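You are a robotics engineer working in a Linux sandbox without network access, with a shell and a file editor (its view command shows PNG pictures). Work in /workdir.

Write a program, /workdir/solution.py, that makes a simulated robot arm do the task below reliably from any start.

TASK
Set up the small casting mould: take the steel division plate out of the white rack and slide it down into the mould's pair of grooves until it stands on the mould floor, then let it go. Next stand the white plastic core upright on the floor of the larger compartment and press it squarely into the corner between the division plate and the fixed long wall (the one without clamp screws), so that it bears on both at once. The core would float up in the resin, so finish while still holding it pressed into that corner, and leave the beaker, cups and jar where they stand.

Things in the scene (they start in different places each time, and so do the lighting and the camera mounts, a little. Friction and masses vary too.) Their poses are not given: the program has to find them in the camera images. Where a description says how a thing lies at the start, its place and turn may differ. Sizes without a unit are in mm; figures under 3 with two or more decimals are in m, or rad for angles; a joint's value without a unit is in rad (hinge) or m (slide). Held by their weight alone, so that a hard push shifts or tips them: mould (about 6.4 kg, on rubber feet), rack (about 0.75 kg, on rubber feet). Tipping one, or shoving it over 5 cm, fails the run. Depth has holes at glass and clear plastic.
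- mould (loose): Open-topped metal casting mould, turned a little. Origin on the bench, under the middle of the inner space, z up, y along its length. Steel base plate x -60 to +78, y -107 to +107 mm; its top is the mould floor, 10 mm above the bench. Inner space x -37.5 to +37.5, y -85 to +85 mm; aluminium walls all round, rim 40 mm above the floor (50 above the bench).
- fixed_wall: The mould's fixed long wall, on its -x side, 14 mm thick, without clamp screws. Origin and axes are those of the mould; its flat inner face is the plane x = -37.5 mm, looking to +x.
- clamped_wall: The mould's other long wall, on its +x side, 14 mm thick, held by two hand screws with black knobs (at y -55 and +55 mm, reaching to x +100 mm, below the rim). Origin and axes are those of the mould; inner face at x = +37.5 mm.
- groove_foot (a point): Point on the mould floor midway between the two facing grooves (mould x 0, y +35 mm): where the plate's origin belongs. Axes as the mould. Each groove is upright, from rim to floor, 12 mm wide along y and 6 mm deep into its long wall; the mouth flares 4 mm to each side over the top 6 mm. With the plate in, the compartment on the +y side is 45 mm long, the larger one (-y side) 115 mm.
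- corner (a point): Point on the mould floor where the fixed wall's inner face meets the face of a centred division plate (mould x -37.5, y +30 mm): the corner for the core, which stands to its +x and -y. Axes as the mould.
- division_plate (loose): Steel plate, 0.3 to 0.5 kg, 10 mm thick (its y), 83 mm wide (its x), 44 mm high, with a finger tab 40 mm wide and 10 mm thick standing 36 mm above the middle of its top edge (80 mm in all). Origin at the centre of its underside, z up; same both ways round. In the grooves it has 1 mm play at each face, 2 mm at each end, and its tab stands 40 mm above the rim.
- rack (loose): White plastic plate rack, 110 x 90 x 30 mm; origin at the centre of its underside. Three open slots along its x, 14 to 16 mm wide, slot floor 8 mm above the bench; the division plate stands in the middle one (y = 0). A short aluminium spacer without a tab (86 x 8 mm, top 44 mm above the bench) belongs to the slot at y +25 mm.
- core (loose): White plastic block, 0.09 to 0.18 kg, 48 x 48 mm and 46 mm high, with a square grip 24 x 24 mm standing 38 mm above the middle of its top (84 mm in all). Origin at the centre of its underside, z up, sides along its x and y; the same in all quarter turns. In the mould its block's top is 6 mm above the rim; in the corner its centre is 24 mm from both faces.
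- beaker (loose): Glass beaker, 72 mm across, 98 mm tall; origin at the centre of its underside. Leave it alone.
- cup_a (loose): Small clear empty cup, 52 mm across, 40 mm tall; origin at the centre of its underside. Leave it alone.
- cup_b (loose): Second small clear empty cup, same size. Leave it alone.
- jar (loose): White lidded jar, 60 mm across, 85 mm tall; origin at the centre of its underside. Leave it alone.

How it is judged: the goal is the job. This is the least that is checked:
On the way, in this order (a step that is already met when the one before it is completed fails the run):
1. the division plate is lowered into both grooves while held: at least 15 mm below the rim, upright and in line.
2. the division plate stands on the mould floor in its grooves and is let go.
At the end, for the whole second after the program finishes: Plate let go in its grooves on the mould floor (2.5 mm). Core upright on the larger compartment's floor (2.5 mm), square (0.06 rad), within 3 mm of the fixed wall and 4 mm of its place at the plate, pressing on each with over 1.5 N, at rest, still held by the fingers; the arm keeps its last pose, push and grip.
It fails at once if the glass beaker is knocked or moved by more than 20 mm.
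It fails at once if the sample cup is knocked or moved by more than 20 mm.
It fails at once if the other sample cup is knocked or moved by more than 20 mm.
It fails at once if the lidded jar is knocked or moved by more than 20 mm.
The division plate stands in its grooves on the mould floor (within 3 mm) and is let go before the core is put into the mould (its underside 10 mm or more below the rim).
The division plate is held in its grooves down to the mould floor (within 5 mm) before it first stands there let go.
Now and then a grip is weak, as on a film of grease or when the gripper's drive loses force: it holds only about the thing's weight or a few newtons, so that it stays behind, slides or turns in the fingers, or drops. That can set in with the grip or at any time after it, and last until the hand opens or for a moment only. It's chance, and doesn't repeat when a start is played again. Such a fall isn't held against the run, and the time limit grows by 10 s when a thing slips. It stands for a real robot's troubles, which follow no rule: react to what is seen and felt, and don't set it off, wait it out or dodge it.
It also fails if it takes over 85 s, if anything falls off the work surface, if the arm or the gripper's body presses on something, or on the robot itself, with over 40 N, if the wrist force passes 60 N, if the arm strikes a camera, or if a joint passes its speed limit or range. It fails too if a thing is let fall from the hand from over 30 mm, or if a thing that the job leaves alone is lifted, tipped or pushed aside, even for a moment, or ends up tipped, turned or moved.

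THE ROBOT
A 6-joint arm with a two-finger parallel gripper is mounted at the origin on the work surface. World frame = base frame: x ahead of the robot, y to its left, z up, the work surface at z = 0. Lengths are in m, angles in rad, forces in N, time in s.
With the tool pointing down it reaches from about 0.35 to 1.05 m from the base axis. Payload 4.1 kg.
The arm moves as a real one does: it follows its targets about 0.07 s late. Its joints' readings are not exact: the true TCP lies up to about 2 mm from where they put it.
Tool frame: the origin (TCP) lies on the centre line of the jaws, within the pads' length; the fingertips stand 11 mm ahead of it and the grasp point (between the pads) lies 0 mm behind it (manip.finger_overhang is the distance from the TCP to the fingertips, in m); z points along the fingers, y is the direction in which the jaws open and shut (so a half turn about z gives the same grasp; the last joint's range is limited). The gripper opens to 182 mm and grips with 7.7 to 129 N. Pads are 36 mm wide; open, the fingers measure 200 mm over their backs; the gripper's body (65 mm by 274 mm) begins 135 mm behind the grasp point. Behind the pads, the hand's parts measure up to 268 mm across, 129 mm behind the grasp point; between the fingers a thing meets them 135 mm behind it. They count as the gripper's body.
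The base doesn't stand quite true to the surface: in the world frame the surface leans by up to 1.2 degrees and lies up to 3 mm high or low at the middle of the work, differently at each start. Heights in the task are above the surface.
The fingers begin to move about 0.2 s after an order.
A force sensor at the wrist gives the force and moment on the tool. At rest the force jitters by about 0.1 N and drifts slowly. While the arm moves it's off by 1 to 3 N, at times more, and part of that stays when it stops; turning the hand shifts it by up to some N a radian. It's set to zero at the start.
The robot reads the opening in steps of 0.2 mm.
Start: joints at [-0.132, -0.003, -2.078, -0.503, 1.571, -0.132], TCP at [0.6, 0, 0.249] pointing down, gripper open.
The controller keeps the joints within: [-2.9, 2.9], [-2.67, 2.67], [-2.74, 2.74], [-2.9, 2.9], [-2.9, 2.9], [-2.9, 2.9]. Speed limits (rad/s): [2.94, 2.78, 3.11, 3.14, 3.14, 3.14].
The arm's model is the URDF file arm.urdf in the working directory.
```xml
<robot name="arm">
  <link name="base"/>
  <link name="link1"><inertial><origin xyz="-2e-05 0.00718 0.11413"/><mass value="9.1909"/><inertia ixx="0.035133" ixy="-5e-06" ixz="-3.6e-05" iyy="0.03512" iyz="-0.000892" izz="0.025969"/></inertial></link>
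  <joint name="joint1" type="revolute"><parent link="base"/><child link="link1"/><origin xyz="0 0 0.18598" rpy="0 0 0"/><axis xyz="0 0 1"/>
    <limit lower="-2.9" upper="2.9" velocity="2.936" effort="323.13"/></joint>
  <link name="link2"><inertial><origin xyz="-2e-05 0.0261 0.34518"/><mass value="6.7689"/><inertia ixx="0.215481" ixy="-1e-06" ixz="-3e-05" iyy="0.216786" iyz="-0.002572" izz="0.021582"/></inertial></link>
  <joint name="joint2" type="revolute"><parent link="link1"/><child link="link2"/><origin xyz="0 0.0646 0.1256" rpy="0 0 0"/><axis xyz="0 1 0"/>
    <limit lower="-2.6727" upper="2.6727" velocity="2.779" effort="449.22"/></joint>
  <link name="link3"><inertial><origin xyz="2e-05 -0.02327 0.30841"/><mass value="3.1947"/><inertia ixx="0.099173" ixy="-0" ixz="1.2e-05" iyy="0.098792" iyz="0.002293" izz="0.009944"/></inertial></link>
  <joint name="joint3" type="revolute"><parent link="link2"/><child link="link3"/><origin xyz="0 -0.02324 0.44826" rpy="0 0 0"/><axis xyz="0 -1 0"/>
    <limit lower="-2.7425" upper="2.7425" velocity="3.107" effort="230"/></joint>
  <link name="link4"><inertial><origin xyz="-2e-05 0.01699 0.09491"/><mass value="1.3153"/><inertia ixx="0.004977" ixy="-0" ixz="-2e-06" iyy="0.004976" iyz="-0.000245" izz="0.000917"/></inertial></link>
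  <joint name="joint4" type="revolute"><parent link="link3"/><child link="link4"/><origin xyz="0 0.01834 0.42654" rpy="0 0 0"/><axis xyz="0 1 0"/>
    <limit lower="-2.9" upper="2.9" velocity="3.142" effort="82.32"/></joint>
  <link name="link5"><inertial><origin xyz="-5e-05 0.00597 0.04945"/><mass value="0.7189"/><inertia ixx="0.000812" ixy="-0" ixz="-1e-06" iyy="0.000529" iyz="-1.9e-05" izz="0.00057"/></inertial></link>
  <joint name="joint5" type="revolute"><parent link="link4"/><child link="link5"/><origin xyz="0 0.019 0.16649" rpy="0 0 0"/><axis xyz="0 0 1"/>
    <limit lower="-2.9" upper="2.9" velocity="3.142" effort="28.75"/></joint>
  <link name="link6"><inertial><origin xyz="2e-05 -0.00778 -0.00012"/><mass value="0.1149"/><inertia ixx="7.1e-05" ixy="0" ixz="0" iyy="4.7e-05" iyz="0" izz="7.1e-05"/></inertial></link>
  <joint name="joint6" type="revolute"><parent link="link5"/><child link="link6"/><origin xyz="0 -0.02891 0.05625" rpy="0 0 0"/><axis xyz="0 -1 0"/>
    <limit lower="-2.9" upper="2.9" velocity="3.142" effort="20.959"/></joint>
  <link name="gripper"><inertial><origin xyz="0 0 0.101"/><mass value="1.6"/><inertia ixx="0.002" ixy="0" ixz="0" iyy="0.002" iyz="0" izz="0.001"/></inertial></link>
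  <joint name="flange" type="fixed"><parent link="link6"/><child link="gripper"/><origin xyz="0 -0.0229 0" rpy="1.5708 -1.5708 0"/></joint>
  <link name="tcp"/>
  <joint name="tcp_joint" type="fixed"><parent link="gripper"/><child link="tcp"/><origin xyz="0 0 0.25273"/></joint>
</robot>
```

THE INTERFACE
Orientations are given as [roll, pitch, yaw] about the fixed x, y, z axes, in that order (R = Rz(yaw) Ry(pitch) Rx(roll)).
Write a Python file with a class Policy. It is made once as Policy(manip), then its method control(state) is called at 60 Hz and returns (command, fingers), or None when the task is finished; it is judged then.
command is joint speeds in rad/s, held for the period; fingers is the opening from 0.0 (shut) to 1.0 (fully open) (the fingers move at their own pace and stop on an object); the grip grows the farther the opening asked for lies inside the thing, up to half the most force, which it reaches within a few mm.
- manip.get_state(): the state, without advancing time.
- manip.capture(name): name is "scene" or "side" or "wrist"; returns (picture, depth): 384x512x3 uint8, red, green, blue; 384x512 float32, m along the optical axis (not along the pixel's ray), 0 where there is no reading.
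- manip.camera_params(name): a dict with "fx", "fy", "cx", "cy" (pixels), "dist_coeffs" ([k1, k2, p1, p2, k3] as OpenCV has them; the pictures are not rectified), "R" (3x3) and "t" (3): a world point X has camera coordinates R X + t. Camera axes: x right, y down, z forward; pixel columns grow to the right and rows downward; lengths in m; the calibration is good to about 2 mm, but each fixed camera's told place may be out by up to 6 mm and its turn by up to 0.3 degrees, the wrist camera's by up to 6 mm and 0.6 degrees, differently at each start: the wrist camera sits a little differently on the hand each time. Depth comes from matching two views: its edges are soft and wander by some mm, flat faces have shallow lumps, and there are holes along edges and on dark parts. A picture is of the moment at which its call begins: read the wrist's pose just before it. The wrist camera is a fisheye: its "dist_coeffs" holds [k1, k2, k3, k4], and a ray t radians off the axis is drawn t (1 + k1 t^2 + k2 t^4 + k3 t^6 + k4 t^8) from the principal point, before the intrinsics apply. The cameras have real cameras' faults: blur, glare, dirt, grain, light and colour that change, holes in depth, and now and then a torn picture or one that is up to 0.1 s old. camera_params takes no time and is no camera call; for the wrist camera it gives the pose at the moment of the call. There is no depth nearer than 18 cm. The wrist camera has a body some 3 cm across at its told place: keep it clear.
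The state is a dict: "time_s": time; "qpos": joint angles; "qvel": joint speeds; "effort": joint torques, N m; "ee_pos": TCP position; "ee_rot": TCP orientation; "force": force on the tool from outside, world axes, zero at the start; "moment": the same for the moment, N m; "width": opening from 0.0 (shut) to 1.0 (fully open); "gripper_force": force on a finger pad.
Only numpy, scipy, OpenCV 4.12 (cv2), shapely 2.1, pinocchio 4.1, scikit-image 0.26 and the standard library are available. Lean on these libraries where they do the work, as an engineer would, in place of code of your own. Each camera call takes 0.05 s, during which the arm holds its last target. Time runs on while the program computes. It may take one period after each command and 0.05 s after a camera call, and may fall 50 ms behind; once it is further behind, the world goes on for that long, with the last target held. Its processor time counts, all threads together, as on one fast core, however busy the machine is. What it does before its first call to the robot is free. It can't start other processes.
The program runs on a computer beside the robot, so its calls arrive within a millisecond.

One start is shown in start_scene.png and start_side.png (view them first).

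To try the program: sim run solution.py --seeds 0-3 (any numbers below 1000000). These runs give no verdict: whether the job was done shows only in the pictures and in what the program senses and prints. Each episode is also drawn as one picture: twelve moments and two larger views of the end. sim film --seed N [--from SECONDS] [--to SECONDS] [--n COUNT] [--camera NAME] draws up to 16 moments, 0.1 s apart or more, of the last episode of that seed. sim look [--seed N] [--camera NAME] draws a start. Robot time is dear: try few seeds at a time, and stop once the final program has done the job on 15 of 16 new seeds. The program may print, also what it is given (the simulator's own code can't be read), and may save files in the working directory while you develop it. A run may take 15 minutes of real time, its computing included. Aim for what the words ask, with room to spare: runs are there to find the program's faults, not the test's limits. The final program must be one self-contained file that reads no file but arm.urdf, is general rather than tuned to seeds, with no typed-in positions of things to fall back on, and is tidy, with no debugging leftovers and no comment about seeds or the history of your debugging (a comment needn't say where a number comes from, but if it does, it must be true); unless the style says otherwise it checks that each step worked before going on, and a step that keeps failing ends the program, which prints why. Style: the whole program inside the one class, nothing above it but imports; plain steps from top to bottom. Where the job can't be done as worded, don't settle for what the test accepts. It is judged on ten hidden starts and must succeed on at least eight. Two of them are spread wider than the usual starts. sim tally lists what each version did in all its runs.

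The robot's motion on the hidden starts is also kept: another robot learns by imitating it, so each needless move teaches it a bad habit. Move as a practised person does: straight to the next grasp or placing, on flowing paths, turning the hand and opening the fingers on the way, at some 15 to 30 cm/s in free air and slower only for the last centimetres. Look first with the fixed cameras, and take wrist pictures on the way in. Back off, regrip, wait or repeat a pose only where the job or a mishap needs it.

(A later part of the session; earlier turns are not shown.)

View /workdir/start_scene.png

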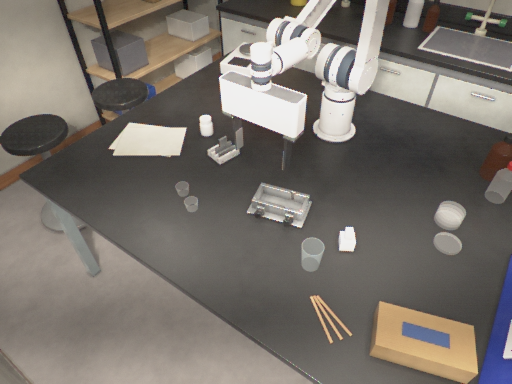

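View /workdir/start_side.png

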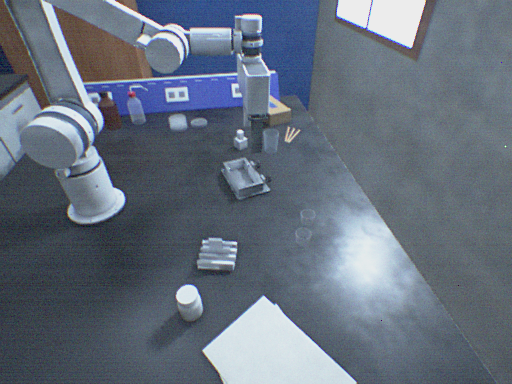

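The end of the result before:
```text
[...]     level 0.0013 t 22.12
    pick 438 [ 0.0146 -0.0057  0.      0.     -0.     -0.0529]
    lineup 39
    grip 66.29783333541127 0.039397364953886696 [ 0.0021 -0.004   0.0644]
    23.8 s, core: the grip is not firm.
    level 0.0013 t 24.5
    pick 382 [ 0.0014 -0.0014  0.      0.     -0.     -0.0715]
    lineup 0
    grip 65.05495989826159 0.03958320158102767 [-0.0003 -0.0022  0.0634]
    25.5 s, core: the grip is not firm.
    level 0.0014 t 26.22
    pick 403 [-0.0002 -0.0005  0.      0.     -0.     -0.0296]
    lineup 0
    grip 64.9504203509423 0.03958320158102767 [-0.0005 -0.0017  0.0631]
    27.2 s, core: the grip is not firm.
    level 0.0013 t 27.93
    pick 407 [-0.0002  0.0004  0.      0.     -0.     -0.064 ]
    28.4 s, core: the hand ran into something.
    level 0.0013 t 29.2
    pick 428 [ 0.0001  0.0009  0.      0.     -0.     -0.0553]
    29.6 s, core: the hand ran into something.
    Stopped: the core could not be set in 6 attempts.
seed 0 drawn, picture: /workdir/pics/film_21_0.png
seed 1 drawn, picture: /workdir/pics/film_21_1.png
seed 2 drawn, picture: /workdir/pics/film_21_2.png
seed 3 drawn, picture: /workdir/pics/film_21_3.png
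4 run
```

```bash
cd /workdir; python3 dev/plot.py 12115 13.4 21.5; cp pics/v.png pics/v2.png; python3 dev/plot.py 12111 11.5 19.4; cp pics/v.png pics/v3.png; python3 dev/plot.py 12112;  sim film --seed 0 --from 18.8 --to 22 --n 6 --camera wrist
```

View /workdir/pics/v.png

View /workdir/pics/v2.png

View /workdir/pics/v3.png

```text
picture: /workdir/pics/part_0_0.png
```

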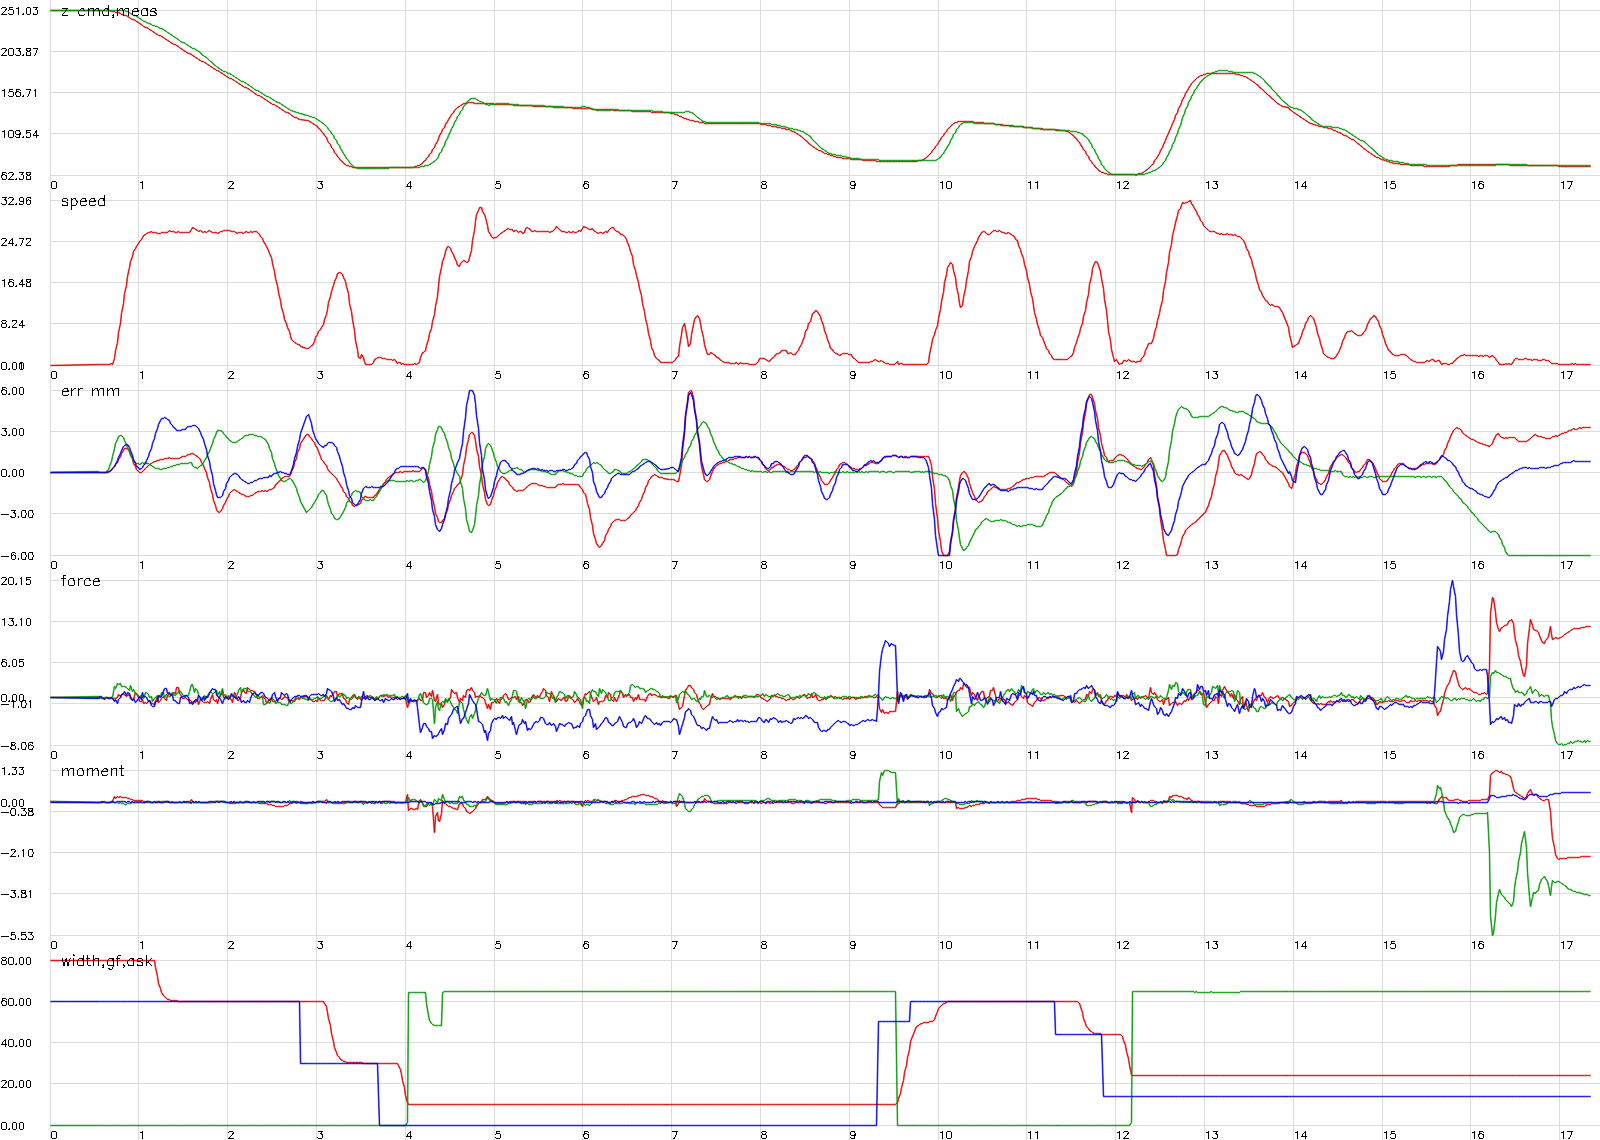

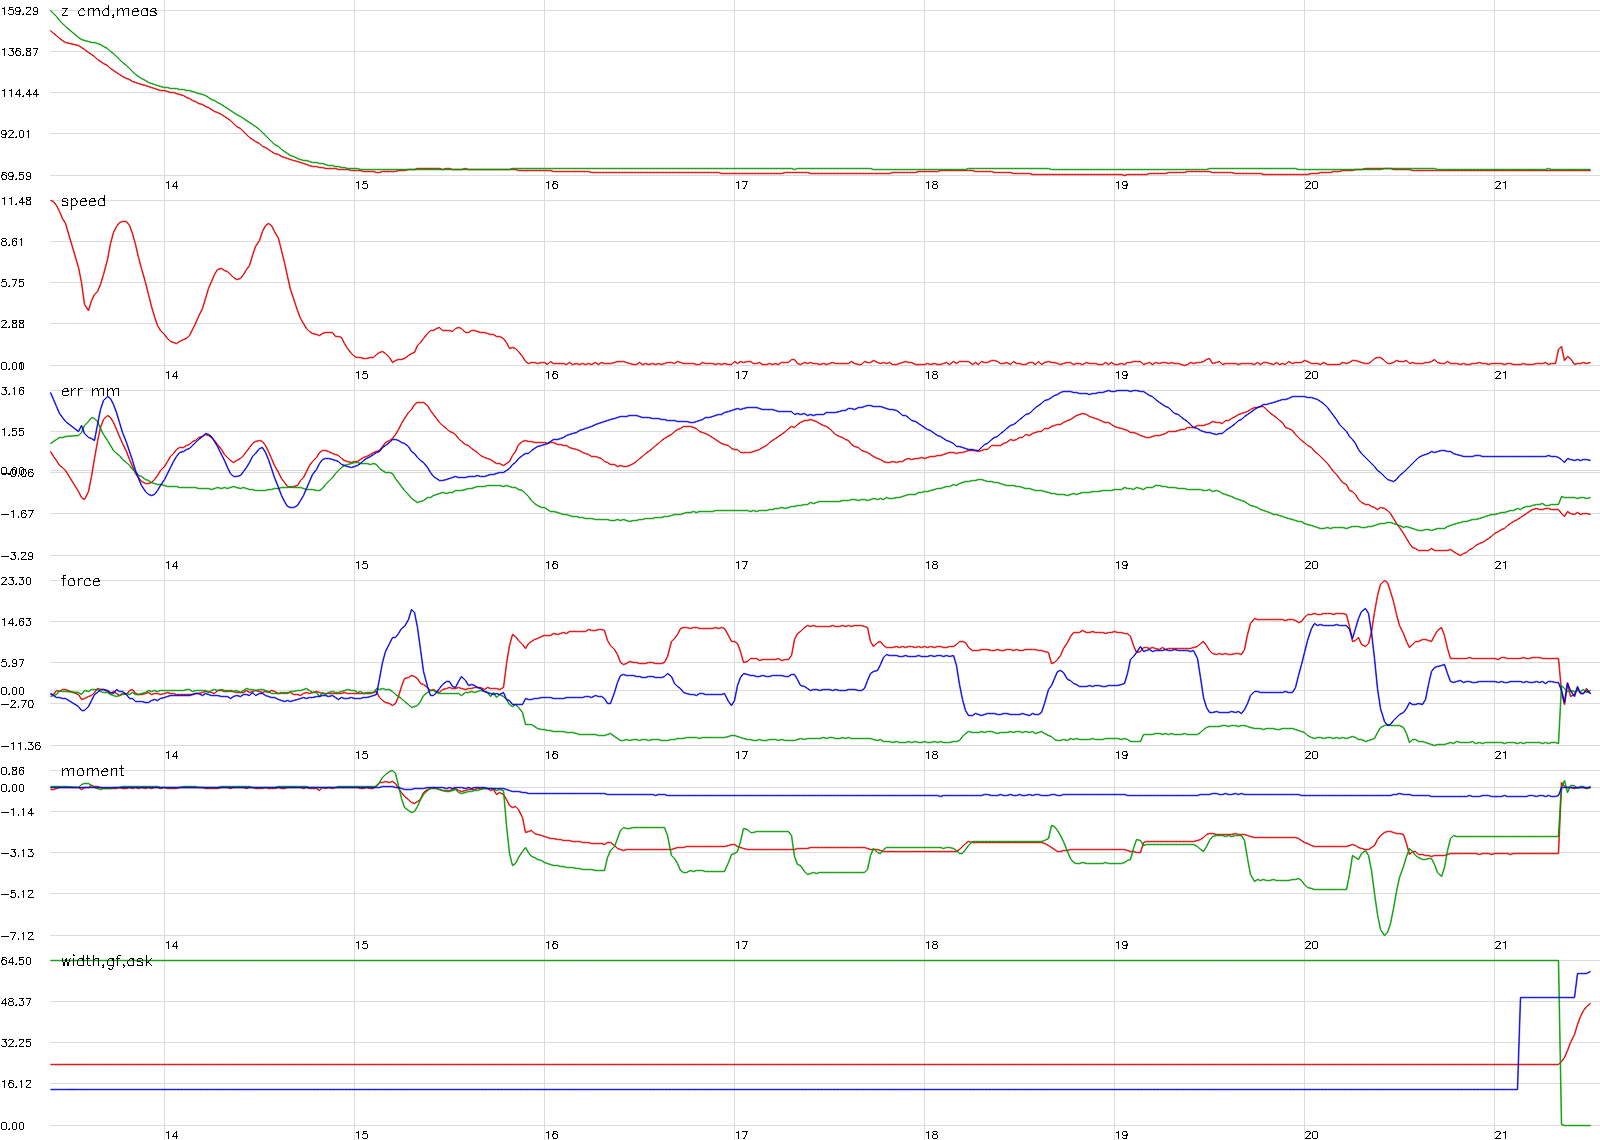

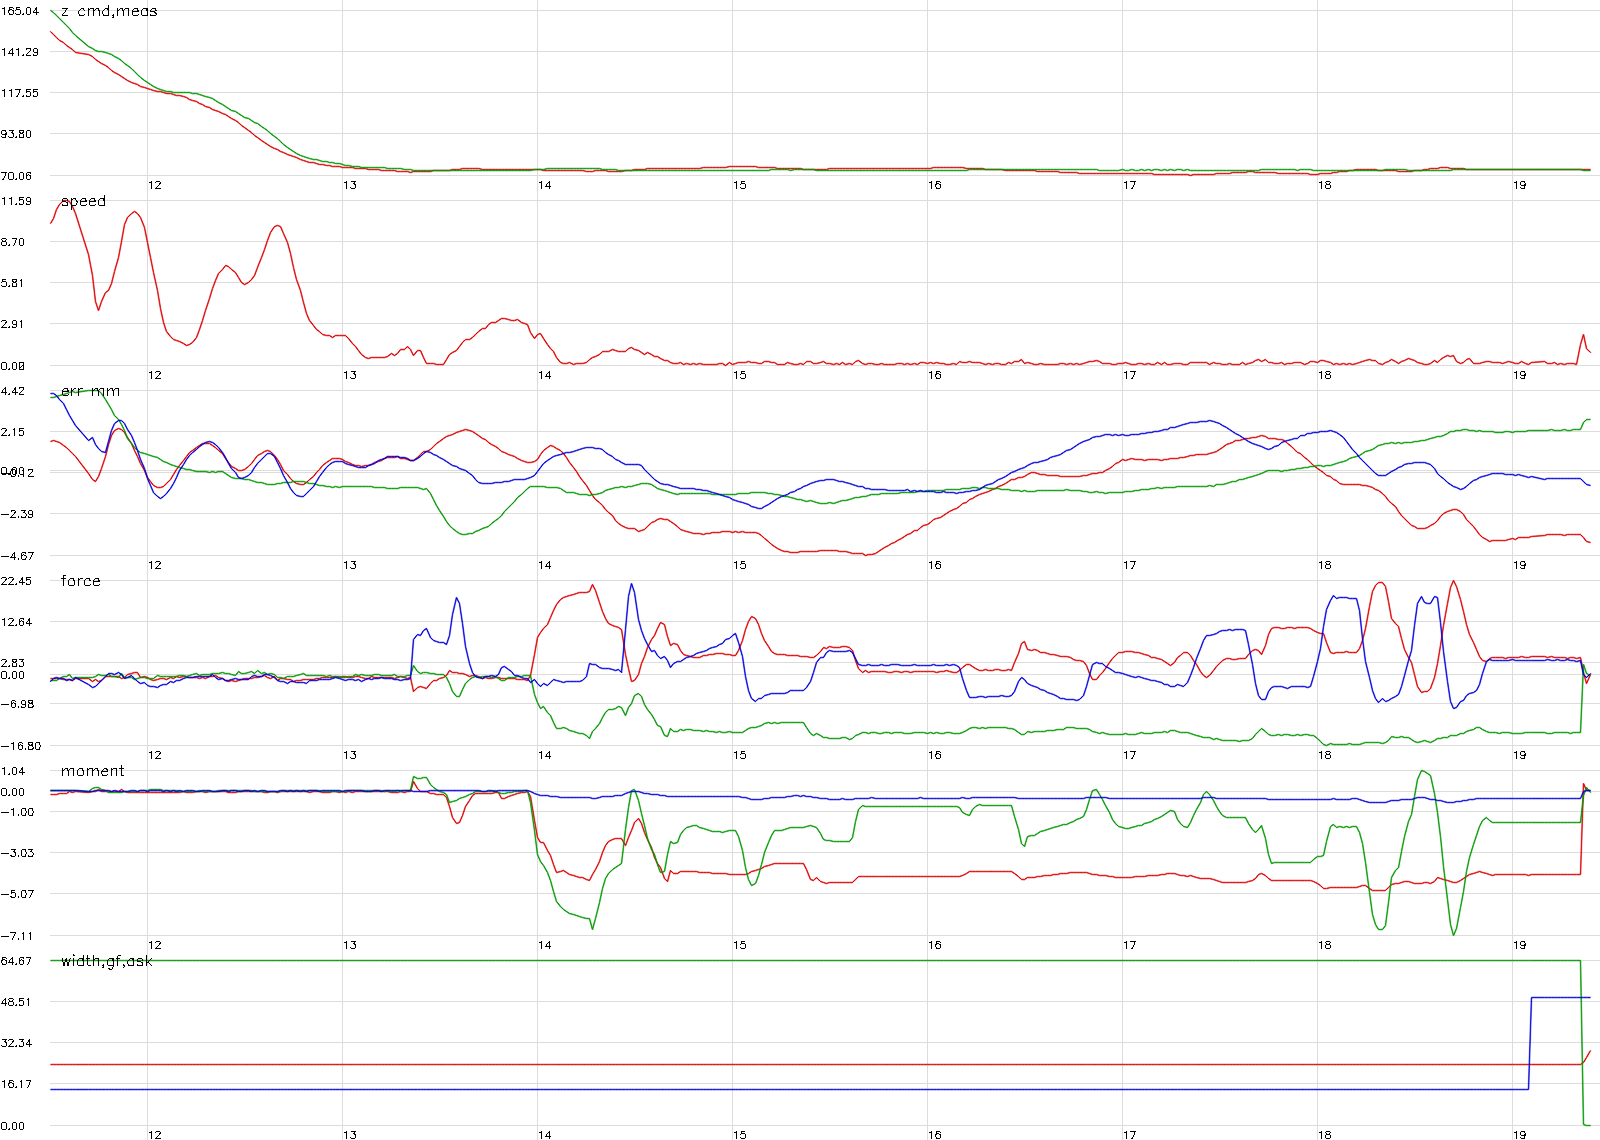

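```bash
cd /workdir; touch dev/often; cat > dev/e2.py <<'E'
from ed import *
rep('''    CORE = np.array([[-24''','''    RACK = np.array([[-55, 55, -45, 45, 0, 30], [-50, 50, 19, 31, 8, 44], [-50, 50, -31, -19, 8, 44]]) / 1000
    CORE = np.array([[-24''')
rep('''[60, 100, -70, -40, 10, 44], [60, 100, 40, 70, 10, 44]]) / 1000''','''[52, 100, -71, -39, 10, 46], [52, 100, 39, 71, 10, 46]]) / 1000''')
rep('''    FLOOR, RIM, TAB_TOP''','''    HAND_BODY = np.array([[-33, 33, -137, 137, -253, -129], [-50, 50, -50, 50, -330, -253],
                          [65, 105, -7, 33, -252, -212]]) / 1000   # gripper, wrist and camera
    PAD_HALF_WIDTH, FINGERTIP = 0.018, 0.011
    FLOOR, RIM, TAB_TOP''')
rep('ATTEMPTS = 6','ATTEMPTS = 7')
rep('''        self.clock, self.strokes = 0.0, []''','''        self.clock, self.strokes, self.sinking = 0.0, [], 0.0''')
rep('''        self.pose = self.goal - sum((1 - self.ease(self.clock - start, duration)) * step
                                    for start, duration, step in self.strokes)
''','''        pose = self.goal - sum((1 - self.ease(self.clock - start, duration)) * step
                               for start, duration, step in self.strokes)
        self.pose, self.sinking = pose, (self.pose[2] - pose[2]) / self.DT
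''')
rep('''            yield from self.persist("plate", self.PLATE, self.plate_start, self.set_plate)
''','''            self.other = (self.CORE, self.core_start)
            yield from self.persist("plate", self.PLATE, self.plate_start, self.set_plate)
            self.other = (self.PLATE, self.thing)
''')
fn('check_seated','''
    def check_seated(self, seat):
        for _ in range(3):
            points = self.glance()
            self.thing, count = self.fit(points[points[:, 2] > self.RIM + 0.002], self.PLATE, seat,
                                         self.SHIFTED, (0.01, 0.003))
            print('check', count, seat.actInv(self.thing).translation)
            if count > 100 and np.all(np.abs(seat.actInv(self.thing).translation) < [0.005, 0.004, 0.0025]):
                self.obstacles[self.footprint(self.PLATE, self.thing, 0.004)] = self.RIM + 0.004
                self.obstacles[self.footprint(self.PLATE[1:], self.thing, 0.004)] = self.TAB_TOP
                return
        raise self.Mishap("it is not seen standing in the grooves")
''')
rep('''    ON_BENCH, IN_JAWS, FREE = [0, 1, 5], [0, 2, 4], [0, 1, 2, 3, 4, 5]  # twist axes of a fit''','''    # The twist axes along which a fit may move a shape.
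    ON_BENCH, IN_JAWS, SHIFTED, FREE = [0, 1, 5], [0, 2, 4], [0, 1, 2], [0, 1, 2, 3, 4, 5]''')
fn('set_plate','''
    def set_plate(self):
        yaw = self.nearest(self.yaw(self.mould), self.azimuth(self.mould), np.pi)
        foot = self.upright(self.GROOVE_FOOT, yaw - self.yaw(self.mould))
        yield from self.pick(yaw)
        for _ in range(4):
            yield from self.carry(self.raised(self.mould * foot, 0.06), self.RIM)
            self.check_grip(self.check_mould())
            shift = yield from self.slide_into_grooves(self.mould * foot)
            if shift is None:
                break
            foot.translation[0] += shift
        else:
            raise self.Mishap("it does not enter the grooves")
        yield from self.release()
        self.check_seated(self.mould * foot)
''')
rep('self.lower(seat, line_up_within=0.001)','self.lower(seat, snug=True)')
fn('set_core','''
    def set_core(self):
        # The jaws end up across the mould, where the fingers stay clear of the plate's tab.
        across = self.nearest(self.yaw(self.mould) + np.pi / 2, self.azimuth(self.mould), np.pi)
        spot = self.mould * self.upright(self.CORE_PLACE + [0.006, -0.007, 0], across - self.yaw(self.mould))
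        x, y, z = self.mould.actInv(self.thing).translation
        if abs(x) < 0.03 and -0.07 < y < 0.015 and z < self.FLOOR + 0.005 and self.tilt(self.thing) < 0.01:
            # It already stands in the compartment: take it again, to be slid along the floor.
            yield from self.pick(across, turn_share=1)
            yield from self.wait(self.move(self.hand_for(self.raised(spot, 0.005)), 0.7))
        else:
            yield from self.pick(across)
            yield from self.carry(self.raised(spot, 0.06), self.TAB_TOP)
            self.check_grip(self.glance())
        felt = yield from self.lower(spot)
        print('floor', felt, self.mould.actInv(self.hand() * self.held).translation, self.felt())
        if (self.hand() * self.held).translation[2] > self.FLOOR + 0.005:
            raise self.Mishap("it is stopped above the floor")
        fault = yield from self.press_into_corner()
        if fault:
            yield from self.release()
            raise self.Mishap(fault)
''')
fn('press_into_corner','''
    def press_into_corner(self):
        """Push until wall, plate and floor all push back steadily; returns what went wrong, if anything."""
        inward, steady = np.array([-1, 1, -1]), 0
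        floor = (self.hand() * self.held).translation[2]
        for _ in range(round(6 / self.DT)):
            push = -inward * (self.mould.rotation.T @ self.felt())
            gap = inward * ([*self.CORE_PLACE[:2], floor] - self.mould.actInv(self.hand() * self.held).translation)
            if self.state["gripper_force"] < self.FIRM:
                return "the grip is weak"
            if gap.min() < -0.0045:
                return "it slides in the fingers"
            # Each face must take clearly more than friction on the other two could account for.
            least = np.r_[np.maximum(8, 3 + 0.4 * (push[1::-1] + max(push[2], 0))), 1 if gap[2] > 0.0003 else -2]
            speed = (push < least) * np.clip(3 * gap, [0.006, 0.006, 0.003], 0.016) - 0.004 * (push > [24, 24, 14])
            steady = 0 if speed.any() else steady + 1
            if steady > 18:
                print('pressed', push, gap)
                return self.check_corner()
            self.goal[:3] += self.mould.rotation @ (inward * speed) * self.DT
            yield from self.tick()
        return "the push does not settle"
''')
fn('check_corner','''
    def check_corner(self):
        expected = self.hand() * self.held
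        points = self.loose(self.glance())
        core, count = self.fit(points, self.CORE, expected, self.IN_JAWS, (0.008, 0.003), self.view)
        off = self.mould.actInv(core).translation - self.CORE_PLACE
        print('corner', count, off, self.tilt(core), self.view.actInv(core).translation)
        if np.any(np.abs(off) > [0.004, 0.004, 0.003]) or self.tilt(core) > 0.06:
            return "it is not seen standing in the corner"
        if count > 100 and abs(self.view.actInv(core).translation[0]) > 0.005:
            return "it sits so far aside in the fingers that they may bear on the plate"
        return None
''')
fn('pick','''
    def pick(self, next_yaw, turn_share=0.5):
        """Take the thing squarely by its tab or grip; one that has fallen over is stood up first."""
        square = pin.SE3(self.DOWN, np.array([0, 0, self.GRIP_HEIGHT]))
        if self.tilt(self.thing) > 0.01:
            self.thing, grip, width = self.choose_grip()
            yield from self.grasp(grip, width)
            if grip.isApprox(square):
                return
            yield from self.stand_on_bench()
        wish = self.goal[5] + turn_share * (next_yaw - self.goal[5])
        yaw = self.nearest(self.yaw(self.thing), wish, self.symmetry())
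        self.thing = self.upright(self.thing.translation, yaw)
        yield from self.grasp(square, 2 * self.shape[1, 3])
''')
fn('grasp','''
    def grasp(self, grip, width):
        """Come in along the fingers, correcting the aim by a wrist picture on the way, and close."""
        standing = self.tilt(self.thing) < 0.01
        self.opening = max(0.06, width + 0.02)
        yield from self.reach(self.vector(self.backed(self.thing * grip, 0.05)))
        if not standing:
            yield from self.finish()
        for _ in range(3):
            points = self.glance()
            seen, count = self.fit(self.loose(points), self.shape, self.thing,
                                   self.ON_BENCH if standing else self.FREE, (0.015, 0.003))
            print('pick', count, pin.log6(self.thing.actInv(seen)).vector)
            if count > 120 and self.fingers_clear(seen * grip, width, points):
                break
            yield from self.tick()
        else:
            raise self.Mishap("it is not seen standing free where it should be")
        self.thing, self.opening = seen, width + 0.02
        self.move(self.vector(self.backed(seen * grip, 0.05)), 0.4)
        if standing:
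            yield from self.wait(self.move(self.vector(seen * grip)) - 0.15)
            yield from self.line_up(seen * grip)
        else:
            yield from self.creep_to(seen * grip)
        yield from self.close(width)

    def creep_to(self, hand):
        """Feel the way down the last millimetres to a grip that lies close above something."""
        yield from self.wait(self.move(self.vector(self.raised(hand, 0.007)), 1.0) + 0.15)
        self.tare()
        while self.goal[2] > hand.translation[2] - 0.001 and self.felt()[2] < 3:
            self.goal[2] -= 0.008 * self.DT
            yield from self.tick()
''')
fn('line_up','''
    def line_up(self, hand):
        """Go on until the jaws are really about to be centred on their goal."""
        for k in range(30):
            if np.all(np.abs(hand.actInv(self.hand()).translation[:2]) < [0.004, 0.0025]):
                break
            yield from self.tick()
        print('lineup', k)

    def finish(self):
        while self.strokes:
            yield from self.tick()
        yield from self.wait(0.15)
''')
rep('''        self.gripped_width, self.touching = None, True
        self.opening = max(0.05, self.width() + 0.02)''','''        self.gripped_width, self.touching = None, True
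        self.opening = max(0.06, self.width() + 0.02)''')
rep('if self.width() > self.opening - 0.012:','if self.width() > min(self.opening - 0.005, closed + 0.025):')
rep('''        self.gripped_width, self.touching = None, True
''','''        self.gripped_width, self.touching, closed = None, True, self.width()
''')
fn('check_mould_and_grip','''
    def check_mould(self):
        """Measure the mould from close by; returns the picture's points."""
        for _ in range(3):
            points = self.glance()
            walls = points[(points[:, 2] > 0.016) & (points[:, 2] < 0.054)]
            seen, count = self.fit(walls, self.WALLS, self.mould, self.ON_BENCH, (0.015, 0.003))
            print('mould', count, pin.log6(self.mould.actInv(seen)).vector)
            if count > 800:
                self.mould = seen
                return points
        raise self.Mishap("the mould is not seen")
''')
fn('refine_mould','XX');rep('XX\n\n','')
fn('check_grip','''
    def check_grip(self, points):
        """See whether the thing has slid or turned in the fingers, and allow for it."""
        points, expected, fits = self.loose(points), self.view * self.held, []
        for slid in (0, 0.012, 0.024):
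            seen, count = self.fit(points, self.shape, self.raised(expected, -slid), self.IN_JAWS,
                                   (0.008, 0.003), self.view)
            change = pin.log6(expected.actInv(seen))
            print('inhand', count, change.vector)
            if count > 180 and np.linalg.norm(change.linear) < 0.0025 and np.linalg.norm(change.angular) < 0.04:
                return
            fits.append((count, seen))
        count, seen = max(fits, key=lambda found: found[0])
        if count > 80:
            print("It has shifted in the fingers.")
            self.held = self.view.actInv(seen)
''')
fn('lower','''
    def lower(self, pose, snug=False):
        """Let the held thing down until it is stopped, giving way sideways; True if that was felt."""
        goal, level = self.hand_for(pose), pose.translation[2]
        hang, speed = goal[2] - level, max(self.sinking, 0)
        self.halt()
        # Something that has slid down in the fingers must first be lifted clear of the rim.
        start = max(self.goal[2], self.RIM + 0.008 + hang) if snug else self.goal[2]
        lining_up = self.move(np.r_[goal[:2], start, goal[3:]],
                              max(0.4, self.duration(*np.abs(goal - self.goal)[[0, 4]])))
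        if lining_up > 0.5 or start > self.pose[2]:
            yield from self.finish()
        self.tare()
        for _ in range(round(8 / self.DT)):
            hand, force = self.hand().translation, self.felt()
            planned, height = self.goal[2] - hang, hand[2] - hang
            if force[2] > (3.5 if height < level + 0.003 else 8):
                self.halt()
                self.touching = True
                return True
            if height < level - 0.004:
                break
            if level + 0.003 < height < level + 0.008 and np.abs(force).max() < 3:
                self.tare()
            limit = np.interp(planned - level, [0.002, 0.005, 0.025], [0.008, 0.03, 0.1])
            off = np.abs(pose.rotation[:2, :2].T @ (hand[:2] - goal[:2]))
            if height > self.RIM - 0.002 and level > 0:
                # Slow down at the rim, the more so while the hand is out of line.
                entry = np.interp(np.max(off / ([0.001, 0.0025] if snug else 0.003)), [1, 1.6],
                                  [0.02 if snug else 0.07, 0.006])
                limit = min(limit, np.interp(planned - self.RIM, [0.005, 0.03], [entry, 0.1]))
            speed = np.clip(limit, speed - 0.8 * self.DT, speed + 0.3 * self.DT)
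            sideways = (force[:2] - np.clip(force[:2], -3, 3)) * (height < self.RIM)
            self.touching = sideways.any()
            self.goal[:3] += np.r_[np.clip(0.002 * sideways, -0.015, 0.015), -speed] * self.DT
            yield from self.tick()
        return False
''')
fn('recover','''
    # ------------------------------------------------------------------ mishaps

    def recover(self):
        """Put down what is still held, or else find out where and how the thing lies."""
        if self.overloaded:
            yield from self.wait(self.move(self.vector(self.backed(self.hand(), 0.02), self.goal[5])))
        if self.gripped_width:
            yield from self.stand_on_bench()
            return
        self.touching, self.opening = False, max(0.08, self.opening)
        place = self.hand().translation
        yaw = self.goal[5]
        for height, back, turn in ((0.125, 0, 0), (0.2, 0.05, 0), (0.24, 0.05, np.pi / 2)):
            yaw -= turn * np.sign(yaw - self.azimuth(self.hand()))
            above = place[:2] - back * np.array([np.cos(yaw), np.sin(yaw)])
            yield from self.reach(np.r_[above, max(height, self.goal[2]), 0, 0, yaw])
            yield from self.finish()
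            if self.locate(self.glance(0.3)):
                return
            self.opening = self.FULL_OPENING
        raise self.Mishap("it cannot be found")

    def locate(self, points):
        """Fit the thing, lying any way, to the largest lump of points that nothing else explains."""
        loose = self.loose(points)
        labels = ndimage.label(ndimage.binary_dilation(self.height_map(loose) > 0))[0][self.cell_of(loose)]
        if len(loose) < 150:
            return False
        lump = loose[labels == np.bincount(labels).argmax()]
        centre = lump.mean(axis=0)
        near = points[np.linalg.norm(points[:, :2] - centre[:2], axis=1) < 0.09][::3]
        fits = []
        for roll, pitch, turns in ((0, 0, 3), (0.8, 0, 8), (np.pi / 2, 0, 8), (0, 1.0, 6)):
            for yaw in np.linspace(0, 2 * np.pi if roll or pitch else self.symmetry(), turns, endpoint=False):
                turn = pin.rpy.rpyToMatrix(roll, pitch, yaw)
                below = [0, 0, self.shape[0, 3] * np.sin(roll) * 0.8]
                start = pin.SE3(turn, centre - below - turn @ [0, 0, 0.055 - 0.02 * np.sin(roll)])
                pose, _ = self.fit(lump[::1 + len(lump) // 200], self.shape, start, self.FREE, (0.05, 0.006))
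                fits.append((self.agreement(pose, lump, near), pose))
            if max(score for score, _ in fits) > 0.85:
                break
        pose, _ = self.fit(lump, self.shape, max(fits, key=lambda found: found[0])[1], self.FREE, (0.003,))
        print('locate', len(lump), np.sort([s for s, _ in fits])[-3:], self.agreement(pose, lump, near), pose.translation, self.tilt(pose))
        if len(lump) < 150 or self.agreement(pose, lump, near) < 0.6:
            return False
        self.thing, self.surroundings = pose, points
        if self.tilt(pose) < 0.06:
            middle = pose.act(np.array([0, 0, 0.06]))
            self.thing = self.upright(middle - [0, 0, 0.06], self.yaw(pose))
        return True

    def agreement(self, pose, lump, near):
        """Share of the lump that lies on the thing, less what the thing would have hidden."""
        on_it = np.mean(np.abs(self.distance(self.into(pose, lump), self.shape)) < 0.002)
        sight = self.eye - near
        sight /= np.linalg.norm(sight, axis=1, keepdims=True)
        ahead = near + np.arange(0.004, 0.1, 0.005)[:, None, None] * sight
        hidden = self.distance(self.into(pose, ahead.reshape(-1, 3)), self.shape).reshape(len(ahead), -1) < -0.002
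        return on_it - 3 * hidden.any(axis=0).sum() / len(lump)

    def choose_grip(self):
        """The most upright free grip on a leaning or lying thing: its pose, the grip and its width."""
        options = []
        for spin in np.arange(0, 6, self.symmetry()):
            thing = self.thing * self.upright([0, 0, 0], spin)
            for grip, width, price in self.grips():
                hand = thing * grip
                slant = np.arccos(-hand.rotation[2, 2])
                if slant < 0.95:
                    lean = np.arccos(-grip.rotation[2, 2])
                    turn = abs(self.vector(hand)[5] - self.goal[5])
                    options.append((price + max(slant, lean) + 0.03 * turn, thing, grip, width))
        for _, thing, grip, width in sorted(options, key=lambda option: option[0]):
            hand = thing * grip
            if (self.fingers_clear(hand, width, self.surroundings) and self.arm_clear(hand)
                    and self.arm_clear(self.backed(hand, 0.05))):
                print('grip chosen', _, width, self.vector(hand))
                return thing, grip, width
        raise self.Mishap("it lies where the hand cannot get at it")

    def grips(self):
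        """Grips in the thing's frame, each with its width and how much it is disliked."""
        yield pin.SE3(self.DOWN, np.array([0, 0, self.GRIP_HEIGHT])), 2 * self.shape[1, 3], 0
        for lean in np.outer([0.4, 0.8, 1.0, 1.2], [1, -1]).ravel():
            turn = pin.rpy.rpyToMatrix(0, lean, 0) @ self.DOWN
            yield pin.SE3(turn, np.array([0, 0, self.GRIP_HEIGHT + 0.007])), 2 * self.shape[1, 3], 1
            if self.shape is self.PLATE:
                # By the edges of the plate or its tab, a corner of the pads reaching almost to the far face.
                corner = turn @ [-np.sign(lean) * self.PAD_HALF_WIDTH, 0, self.FINGERTIP]
                for height, width, price in ((0.038, 0.083, 1), (0.072, 0.040, 1.5)):
                    grip = pin.SE3(turn, [-np.sign(lean) * 0.004, 0, height] - corner)
                    yield self.upright([0, 0, 0], np.pi / 2) * grip, width, price

    def stand_on_bench(self):
        """Stand the held thing on the nearest free part of the bench and let go."""
        self.touching = False
        spot = self.free_spot()
        yield from self.carry(self.raised(spot, 0.035), self.TALLEST, everywhere=True)
        yield from self.finish()
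        self.check_grip(self.glance())
        yield from self.lower(spot)
        self.thing = self.upright((self.hand() * self.held).translation * [1, 1, 0], self.yaw(spot))
        yield from self.release()
        self.move(np.r_[self.goal[:2], self.TALLEST + 0.04, self.goal[3:]])
        while self.pose[2] < self.TALLEST + 0.02:
            yield from self.tick()

    def free_spot(self):
        room = ndimage.distance_transform_edt(self.obstacles < 0.009) * self.CELL
        places = self.cells[::5, ::5][room[::5, ::5] > 0.08]
        places = places[(places[:, 0] > 0.35) & (np.linalg.norm(places, axis=1) < 0.78)]
        yaws = np.arange(0, 6, np.pi / 4)
        for place in sorted(places, key=lambda xy: np.linalg.norm(xy - self.goal[:2])):
            spots = [self.upright([*place, 0], yaw) for yaw in yaws]
            for spot in sorted(spots, key=lambda pose: abs(self.hand_for(pose)[5] - self.goal[5])):
                if self.arm_clear(spot * self.held.inverse()):
                    return spot
        raise self.Mishap("there is no room to put it down")

    def fingers_clear(self, hand, width, points):
        """Whether the fingers, opened for a grip, stay off the bench and off all points."""
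        inner, outer = width / 2 + 0.008, width / 2 + 0.02
        fingers = np.array([[-self.PAD_HALF_WIDTH, self.PAD_HALF_WIDTH, *across, -0.1, self.FINGERTIP]
                            for across in ((inner, outer), (-outer, -inner))])
        drop = np.abs(hand.rotation[2]) @ [self.PAD_HALF_WIDTH, outer, self.FINGERTIP]
        near = points[(points[:, 2] > 0.005) & (np.abs(points - hand.translation) < 0.12).all(axis=1)]
        hits = np.sum(self.distance(self.into(hand, near), fingers) < -0.001)
        print('clear', hits)
        return hand.translation[2] - drop > -0.003 and hits < 10

    def arm_clear(self, hand):
        """Whether the arm can hold a hand pose, clear of the bench, the things on it and its own base."""
        tops = np.dstack([self.cells, ndimage.maximum_filter(self.obstacles, 3)])[::3, ::3].reshape(-1, 3)
        tops = np.vstack([tops, tops[tops[:, 2] > 0.05] * [1, 1, 0.5]])
        if self.distance(self.into(hand, tops), self.HAND_BODY).min() < 0.012:
            return False
        q = self.q
        for between in np.linspace(self.pose, self.vector(hand), 8)[1:]:
            q = self.solve(self.frame(between), q, 4)
        pin.framesForwardKinematics(self.model, self.data, q)
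        elbow_end = self.data.oMi[4].translation
        return (self.data.oMf[self.tcp].isApprox(self.bench * hand, 1e-3)
                and np.all(np.abs(q) < self.model.upperPositionLimit - 0.15) and abs(np.sin(q[4])) > 0.3
                and elbow_end[2] > 0.17 and np.linalg.norm(elbow_end[:2]) > 0.21)
''')
rep('''                self.mould, rack, self.core_start = found
                self.plate_start = self.raised(rack, 0.008)
''','''                self.mould, self.rack, self.core_start = found
                self.plate_start = self.raised(self.rack, 0.008)
                self.bystanders = ndimage.maximum_filter(ndimage.median_filter(heights, 3), 7)
''')
rep('''    def capture(self, name):''','''    def loose(self, points):
        """The points that belong to nothing but the thing being handled."""
        points = points[points[:, 2] > 0.005]
        points = points[self.bystanders[self.cell_of(points)] < 0.02]
        for shape, pose in ((self.MOULD, self.mould), (self.RACK, self.rack), self.other):
            near = np.flatnonzero(np.sum((points - pose.translation) ** 2, axis=1) < 0.15 ** 2)
            points = np.delete(points, near[self.distance(self.into(pose, points[near]), shape) < 0.004], axis=0)
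        return points

    def capture(self, name):''')
rep('''        local = self.onto(self.wrist_fix * (self.bench * hand).inverse(), self.cloud(*self.capture("wrist")))
''','''        name, camera, depth = self.capture("wrist")
        to_hand = self.wrist_fix * (self.bench * hand).inverse()
        local = self.onto(to_hand, self.cloud(name, camera, depth))
''')
rep('''        self.view = self.raised(hand, -level)
''','''        self.view = self.raised(hand, -level)
        self.eye = (self.view * to_hand).act(-camera["R"].T @ camera["t"])
''')
fn('carry','''
    def carry(self, pose, barrier, everywhere=False):
        """Take the held thing to a pose, over what is in the way and over a barrier near the end."""
        goal = self.hand_for(pose)
        line = np.linspace(self.goal[:3], goal[:3], 40)
        under = ndimage.maximum_filter(self.obstacles, 29)[self.cell_of(line)]
        near_end = np.linalg.norm(line[:, :2] - goal[:2], axis=1) < 0.09
        under = np.clip(under, barrier * (near_end | everywhere), self.TALLEST)
        yield from self.travel(goal, under + 0.008 + max(goal[2] - pose.translation[2], 0.05), 0.025)
''')
rep('''    @staticmethod
    def upright(''','''    def symmetry(self):
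        return np.pi if self.shape is self.PLATE else np.pi / 2

    @staticmethod
    def backed(hand, distance):
        return pin.SE3(hand.rotation, hand.translation - distance * hand.rotation[:, 2])

    @staticmethod
    def upright(''')
E
cd dev; python3 e2.py; ./go.sh 0-3
```

```text
seed 0: ran (17.07 s, 0.4 s of it while the program computed)
  peaks (forces smoothed over 0.04 s; joint_speed as a share of its limit): {'wrist_N': 31.6, 'joint_speed': 0.57}
  printed:
    cal [[0.015, 0.0017, 0.0047], [0.0142, 0.0017, 0.0068]] -0.005315386471269897
    search [ 0.35   0.47   0.006 -0.349]
    search [ 0.304  0.594 -0.158  0.349]
    search [ 0.28   0.546  0.282 -0.087]
    log 16671
    level 0.0004 t 1.9
    pick 274 [-0.002   0.0012  0.      0.     -0.     -0.0072]
    clear 0
    lineup 0
    grip 64.37225461006165 0.009849341238471674 [ 0.0003 -0.      0.0619]
    level -0.0009 t 4.5
    mould 2616 [ 0.0009  0.0027  0.      0.     -0.     -0.0075]
    inhand 259 [ 0.0007 -0.      0.0007  0.     -0.0026 -0.    ]
    seated True [0.0004 0.0355 0.0087] [-1.3495 -0.1539  6.7277]
    level -0.0008 t 7.05
    check 391 [0.0019 0.0012 0.0002]
    level -0.0012 t 8.92
    pick 856 [ 0.0015  0.0018  0.      0.     -0.     -0.0462]
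    clear 3
    lineup 0
    grip 64.36313152313232 0.023787088274044795 [-0.0008  0.0002  0.0624]
    level -0.0012 t 11.62
    inhand 620 [ 0.0002 -0.     -0.0009 -0.     -0.0011  0.    ]
    floor True [-0.0068  0.0001  0.0105] [-1.5988  1.0091  5.6505]
    pressed [18.5736 14.5914  1.3093] [0.0001 0.0005 0.0001]
    level -0.0013 t 15.72
    corner 352 [ 0.0002 -0.      0.001 ] 0.013895332750427312 [-0.0003 -0.      0.0633]
    Done: the plate stands in its grooves and the core is held in the corner.
seed 1: ran (21.34 s, 0.33 s of it while the program computed)
  peaks (forces smoothed over 0.04 s; joint_speed as a share of its limit): {'wrist_N': 22.44, 'joint_speed': 0.31}
  printed:
    cal [[0.0154, -0.0033, 0.0076], [0.0148, -0.004, 0.0072]] 0.004886704514262258
    search [0.337 0.61  0.07  0.349]
    search [ 0.288  0.498 -0.434  0.   ]
    search [0.166 0.558 0.298 0.087]
    log 16673
    level 0.001 t 2.77
    pick 312 [0.0027 0.0014 0.     0.     0.     0.0135]
    clear 0
    lineup 0
    grip 64.1390061378479 0.009849341238471674 [ 0.0015 -0.002   0.0619]
    level 0.0002 t 6.49
    mould 2753 [-0.     -0.0004  0.      0.     -0.     -0.0134]
    inhand 255 [-0.0001  0.      0.0015  0.      0.003  -0.    ]
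    seated True [0.0006 0.0353 0.0093] [-1.2002 -0.2232  4.7885]
    level 0.0004 t 9.09
    check 401 [0.001  0.0005 0.0004]
    level -0.0001 t 10.76
    pick 830 [ 0.0012 -0.0009  0.      0.      0.      0.0593]
    clear 0
    lineup 0
    grip 64.44358348846436 0.023787088274044795 [-0.0009  0.0007  0.0626]
    level 0.0 t 13.29
    inhand 734 [-0.0007  0.     -0.0002  0.      0.0129  0.    ]
    floor True [-0.007  -0.0002  0.0069] [-0.9589  0.0648  5.9309]
    15.5 s, core: the grip is weak.
    level -0.0 t 16.31
    locate 871 [0.9805 0.9805 0.9805] 0.981630309988519 [0.5997 0.0635 0.0107] 0.003393114841781659
    level 0.0001 t 16.56
    pick 846 [ 0.     -0.0003  0.      0.     -0.     -0.0162]
    clear 0
    lineup 0
    grip 64.66894268989563 0.023787088274044795 [-0.0005  0.0006  0.0633]
    floor True [-0.0053 -0.0009  0.0107] [-1.7013 -0.7176  5.1574]
    pressed [13.5353  9.7714  0.0061] [-0.0002 -0.0001  0.0002]
    level 0.0002 t 19.99
    corner 749 [-0.0002 -0.0002  0.0008] 0.005250959599742564 [-0.0003 -0.      0.0631]
    Done: the plate stands in its grooves and the core is held in the corner.
seed 2: ran (17.4 s, 0.42 s of it while the program computed)
  peaks (forces smoothed over 0.04 s; joint_speed as a share of its limit): {'wrist_N': 35.41, 'joint_speed': 0.48}
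  printed:
    cal [[0.0137, 0.0016, 0.0088], [0.0141, 0.0023, 0.0064]] 0.0008496098697760368
    search [ 0.388  0.506  0.03  -0.349]
    search [ 0.288  0.502 -0.194 -0.349]
    search [0.351 0.602 0.338 0.087]
    log 16674
    level 0.0005 t 2.1
    pick 269 [ 0.0049 -0.0021  0.      0.      0.      0.0048]
    clear 0
    lineup 0
    grip 64.32961821556091 0.009849341238471674 [ 0.0004 -0.0008  0.0621]
    level -0.0006 t 4.78
    mould 2711 [-0.0005 -0.0011  0.      0.      0.      0.0039]
    inhand 266 [-0.0006  0.      0.0004  0.      0.0015 -0.    ]
    seated True [0.0005 0.0354 0.0088] [-2.1169 -0.0322  7.0434]
    level -0.0008 t 7.4
    check 408 [ 0.0006  0.0007 -0.    ]
    level -0.0018 t 9.43
    pick 787 [-0.0013 -0.      0.      0.     -0.     -0.0072]
    clear 0
    lineup 0
    grip 64.49502825737 0.023787088274044795 [-0.0005  0.0001  0.0623]
    level -0.0005 t 12.27
    inhand 753 [-0.0004 -0.     -0.0019 -0.      0.0143 -0.    ]
    floor True [-0.0064 -0.0001  0.0114] [-1.5174 -0.6541  7.9387]
    pressed [15.0036 19.3534  9.4373] [0.0001 0.     0.0004]
    level -0.0007 t 16.05
    corner 368 [0.0001 0.001  0.0005] 0.007238434437459269 [ 0.0006 -0.      0.0642]
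    Done: the plate stands in its grooves and the core is held in the corner.
seed 3: ran (17.68 s, 0.38 s of it while the program computed)
  peaks (forces smoothed over 0.04 s; joint_speed as a share of its limit): {'wrist_N': 21.06, 'joint_speed': 0.48}
  printed:
    cal [[0.0179, 0.0004, 0.0059], [0.0175, -0.0002, 0.0069]] 0.0032684911173021004
    search [0.421 0.474 0.034 0.175]
    search [ 0.294  0.578 -0.39   0.   ]
    search [ 0.225  0.49   0.338 -0.785]
    log 16676
    level -0.0009 t 2.65
    pick 296 [0.0021 0.0013 0.     0.     0.     0.0363]
    clear 0
    lineup 12
    grip 64.32636380195618 0.009849341238471674 [-0.0001 -0.0004  0.0629]
    level 0.0007 t 6.38
    mould 2734 [ 0.0005 -0.0004  0.      0.     -0.     -0.0034]
    inhand 239 [-0.0003 -0.     -0.0005  0.     -0.0104  0.    ]
    seated True [0.001  0.0353 0.0115] [-1.7432  0.1556  6.6437]
    level 0.001 t 8.63
    check 375 [0.0006 0.0005 0.0005]
    level 0.002 t 10.53
    pick 859 [0.0047 0.0001 0.     0.     0.     0.0394]
    clear 1
    lineup 0
    grip 64.28776303708219 0.023787088274044795 [-0.0004  0.0003  0.0623]
    level 0.0011 t 13.3
    inhand 687 [-0.0001  0.      0.0025 -0.      0.0015 -0.    ]
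    inhand 687 [-0.0001  0.      0.0025 -0.      0.0015 -0.    ]
    inhand 249 [-0.0002  0.0001 -0.0152 -0.      0.0053 -0.    ]
    It has shifted in the fingers.
    floor True [-0.0064 -0.0001  0.0114] [-2.3224 -1.2562  7.0614]
    pressed [11.7295 12.7194  4.5576] [ 0.0001 -0.0011  0.0003]
    level 0.0015 t 16.33
    corner 358 [0.0001 0.001  0.0001] 0.008961669087838953 [-0.0006  0.      0.0599]
    Done: the plate stands in its grooves and the core is held in the corner.
seed 0 drawn, picture: /workdir/pics/film_25_0.png
seed 1 drawn, picture: /workdir/pics/film_25_1.png
seed 2 drawn, picture: /workdir/pics/film_25_2.png
seed 3 drawn, picture: /workdir/pics/film_25_3.png
4 run
```

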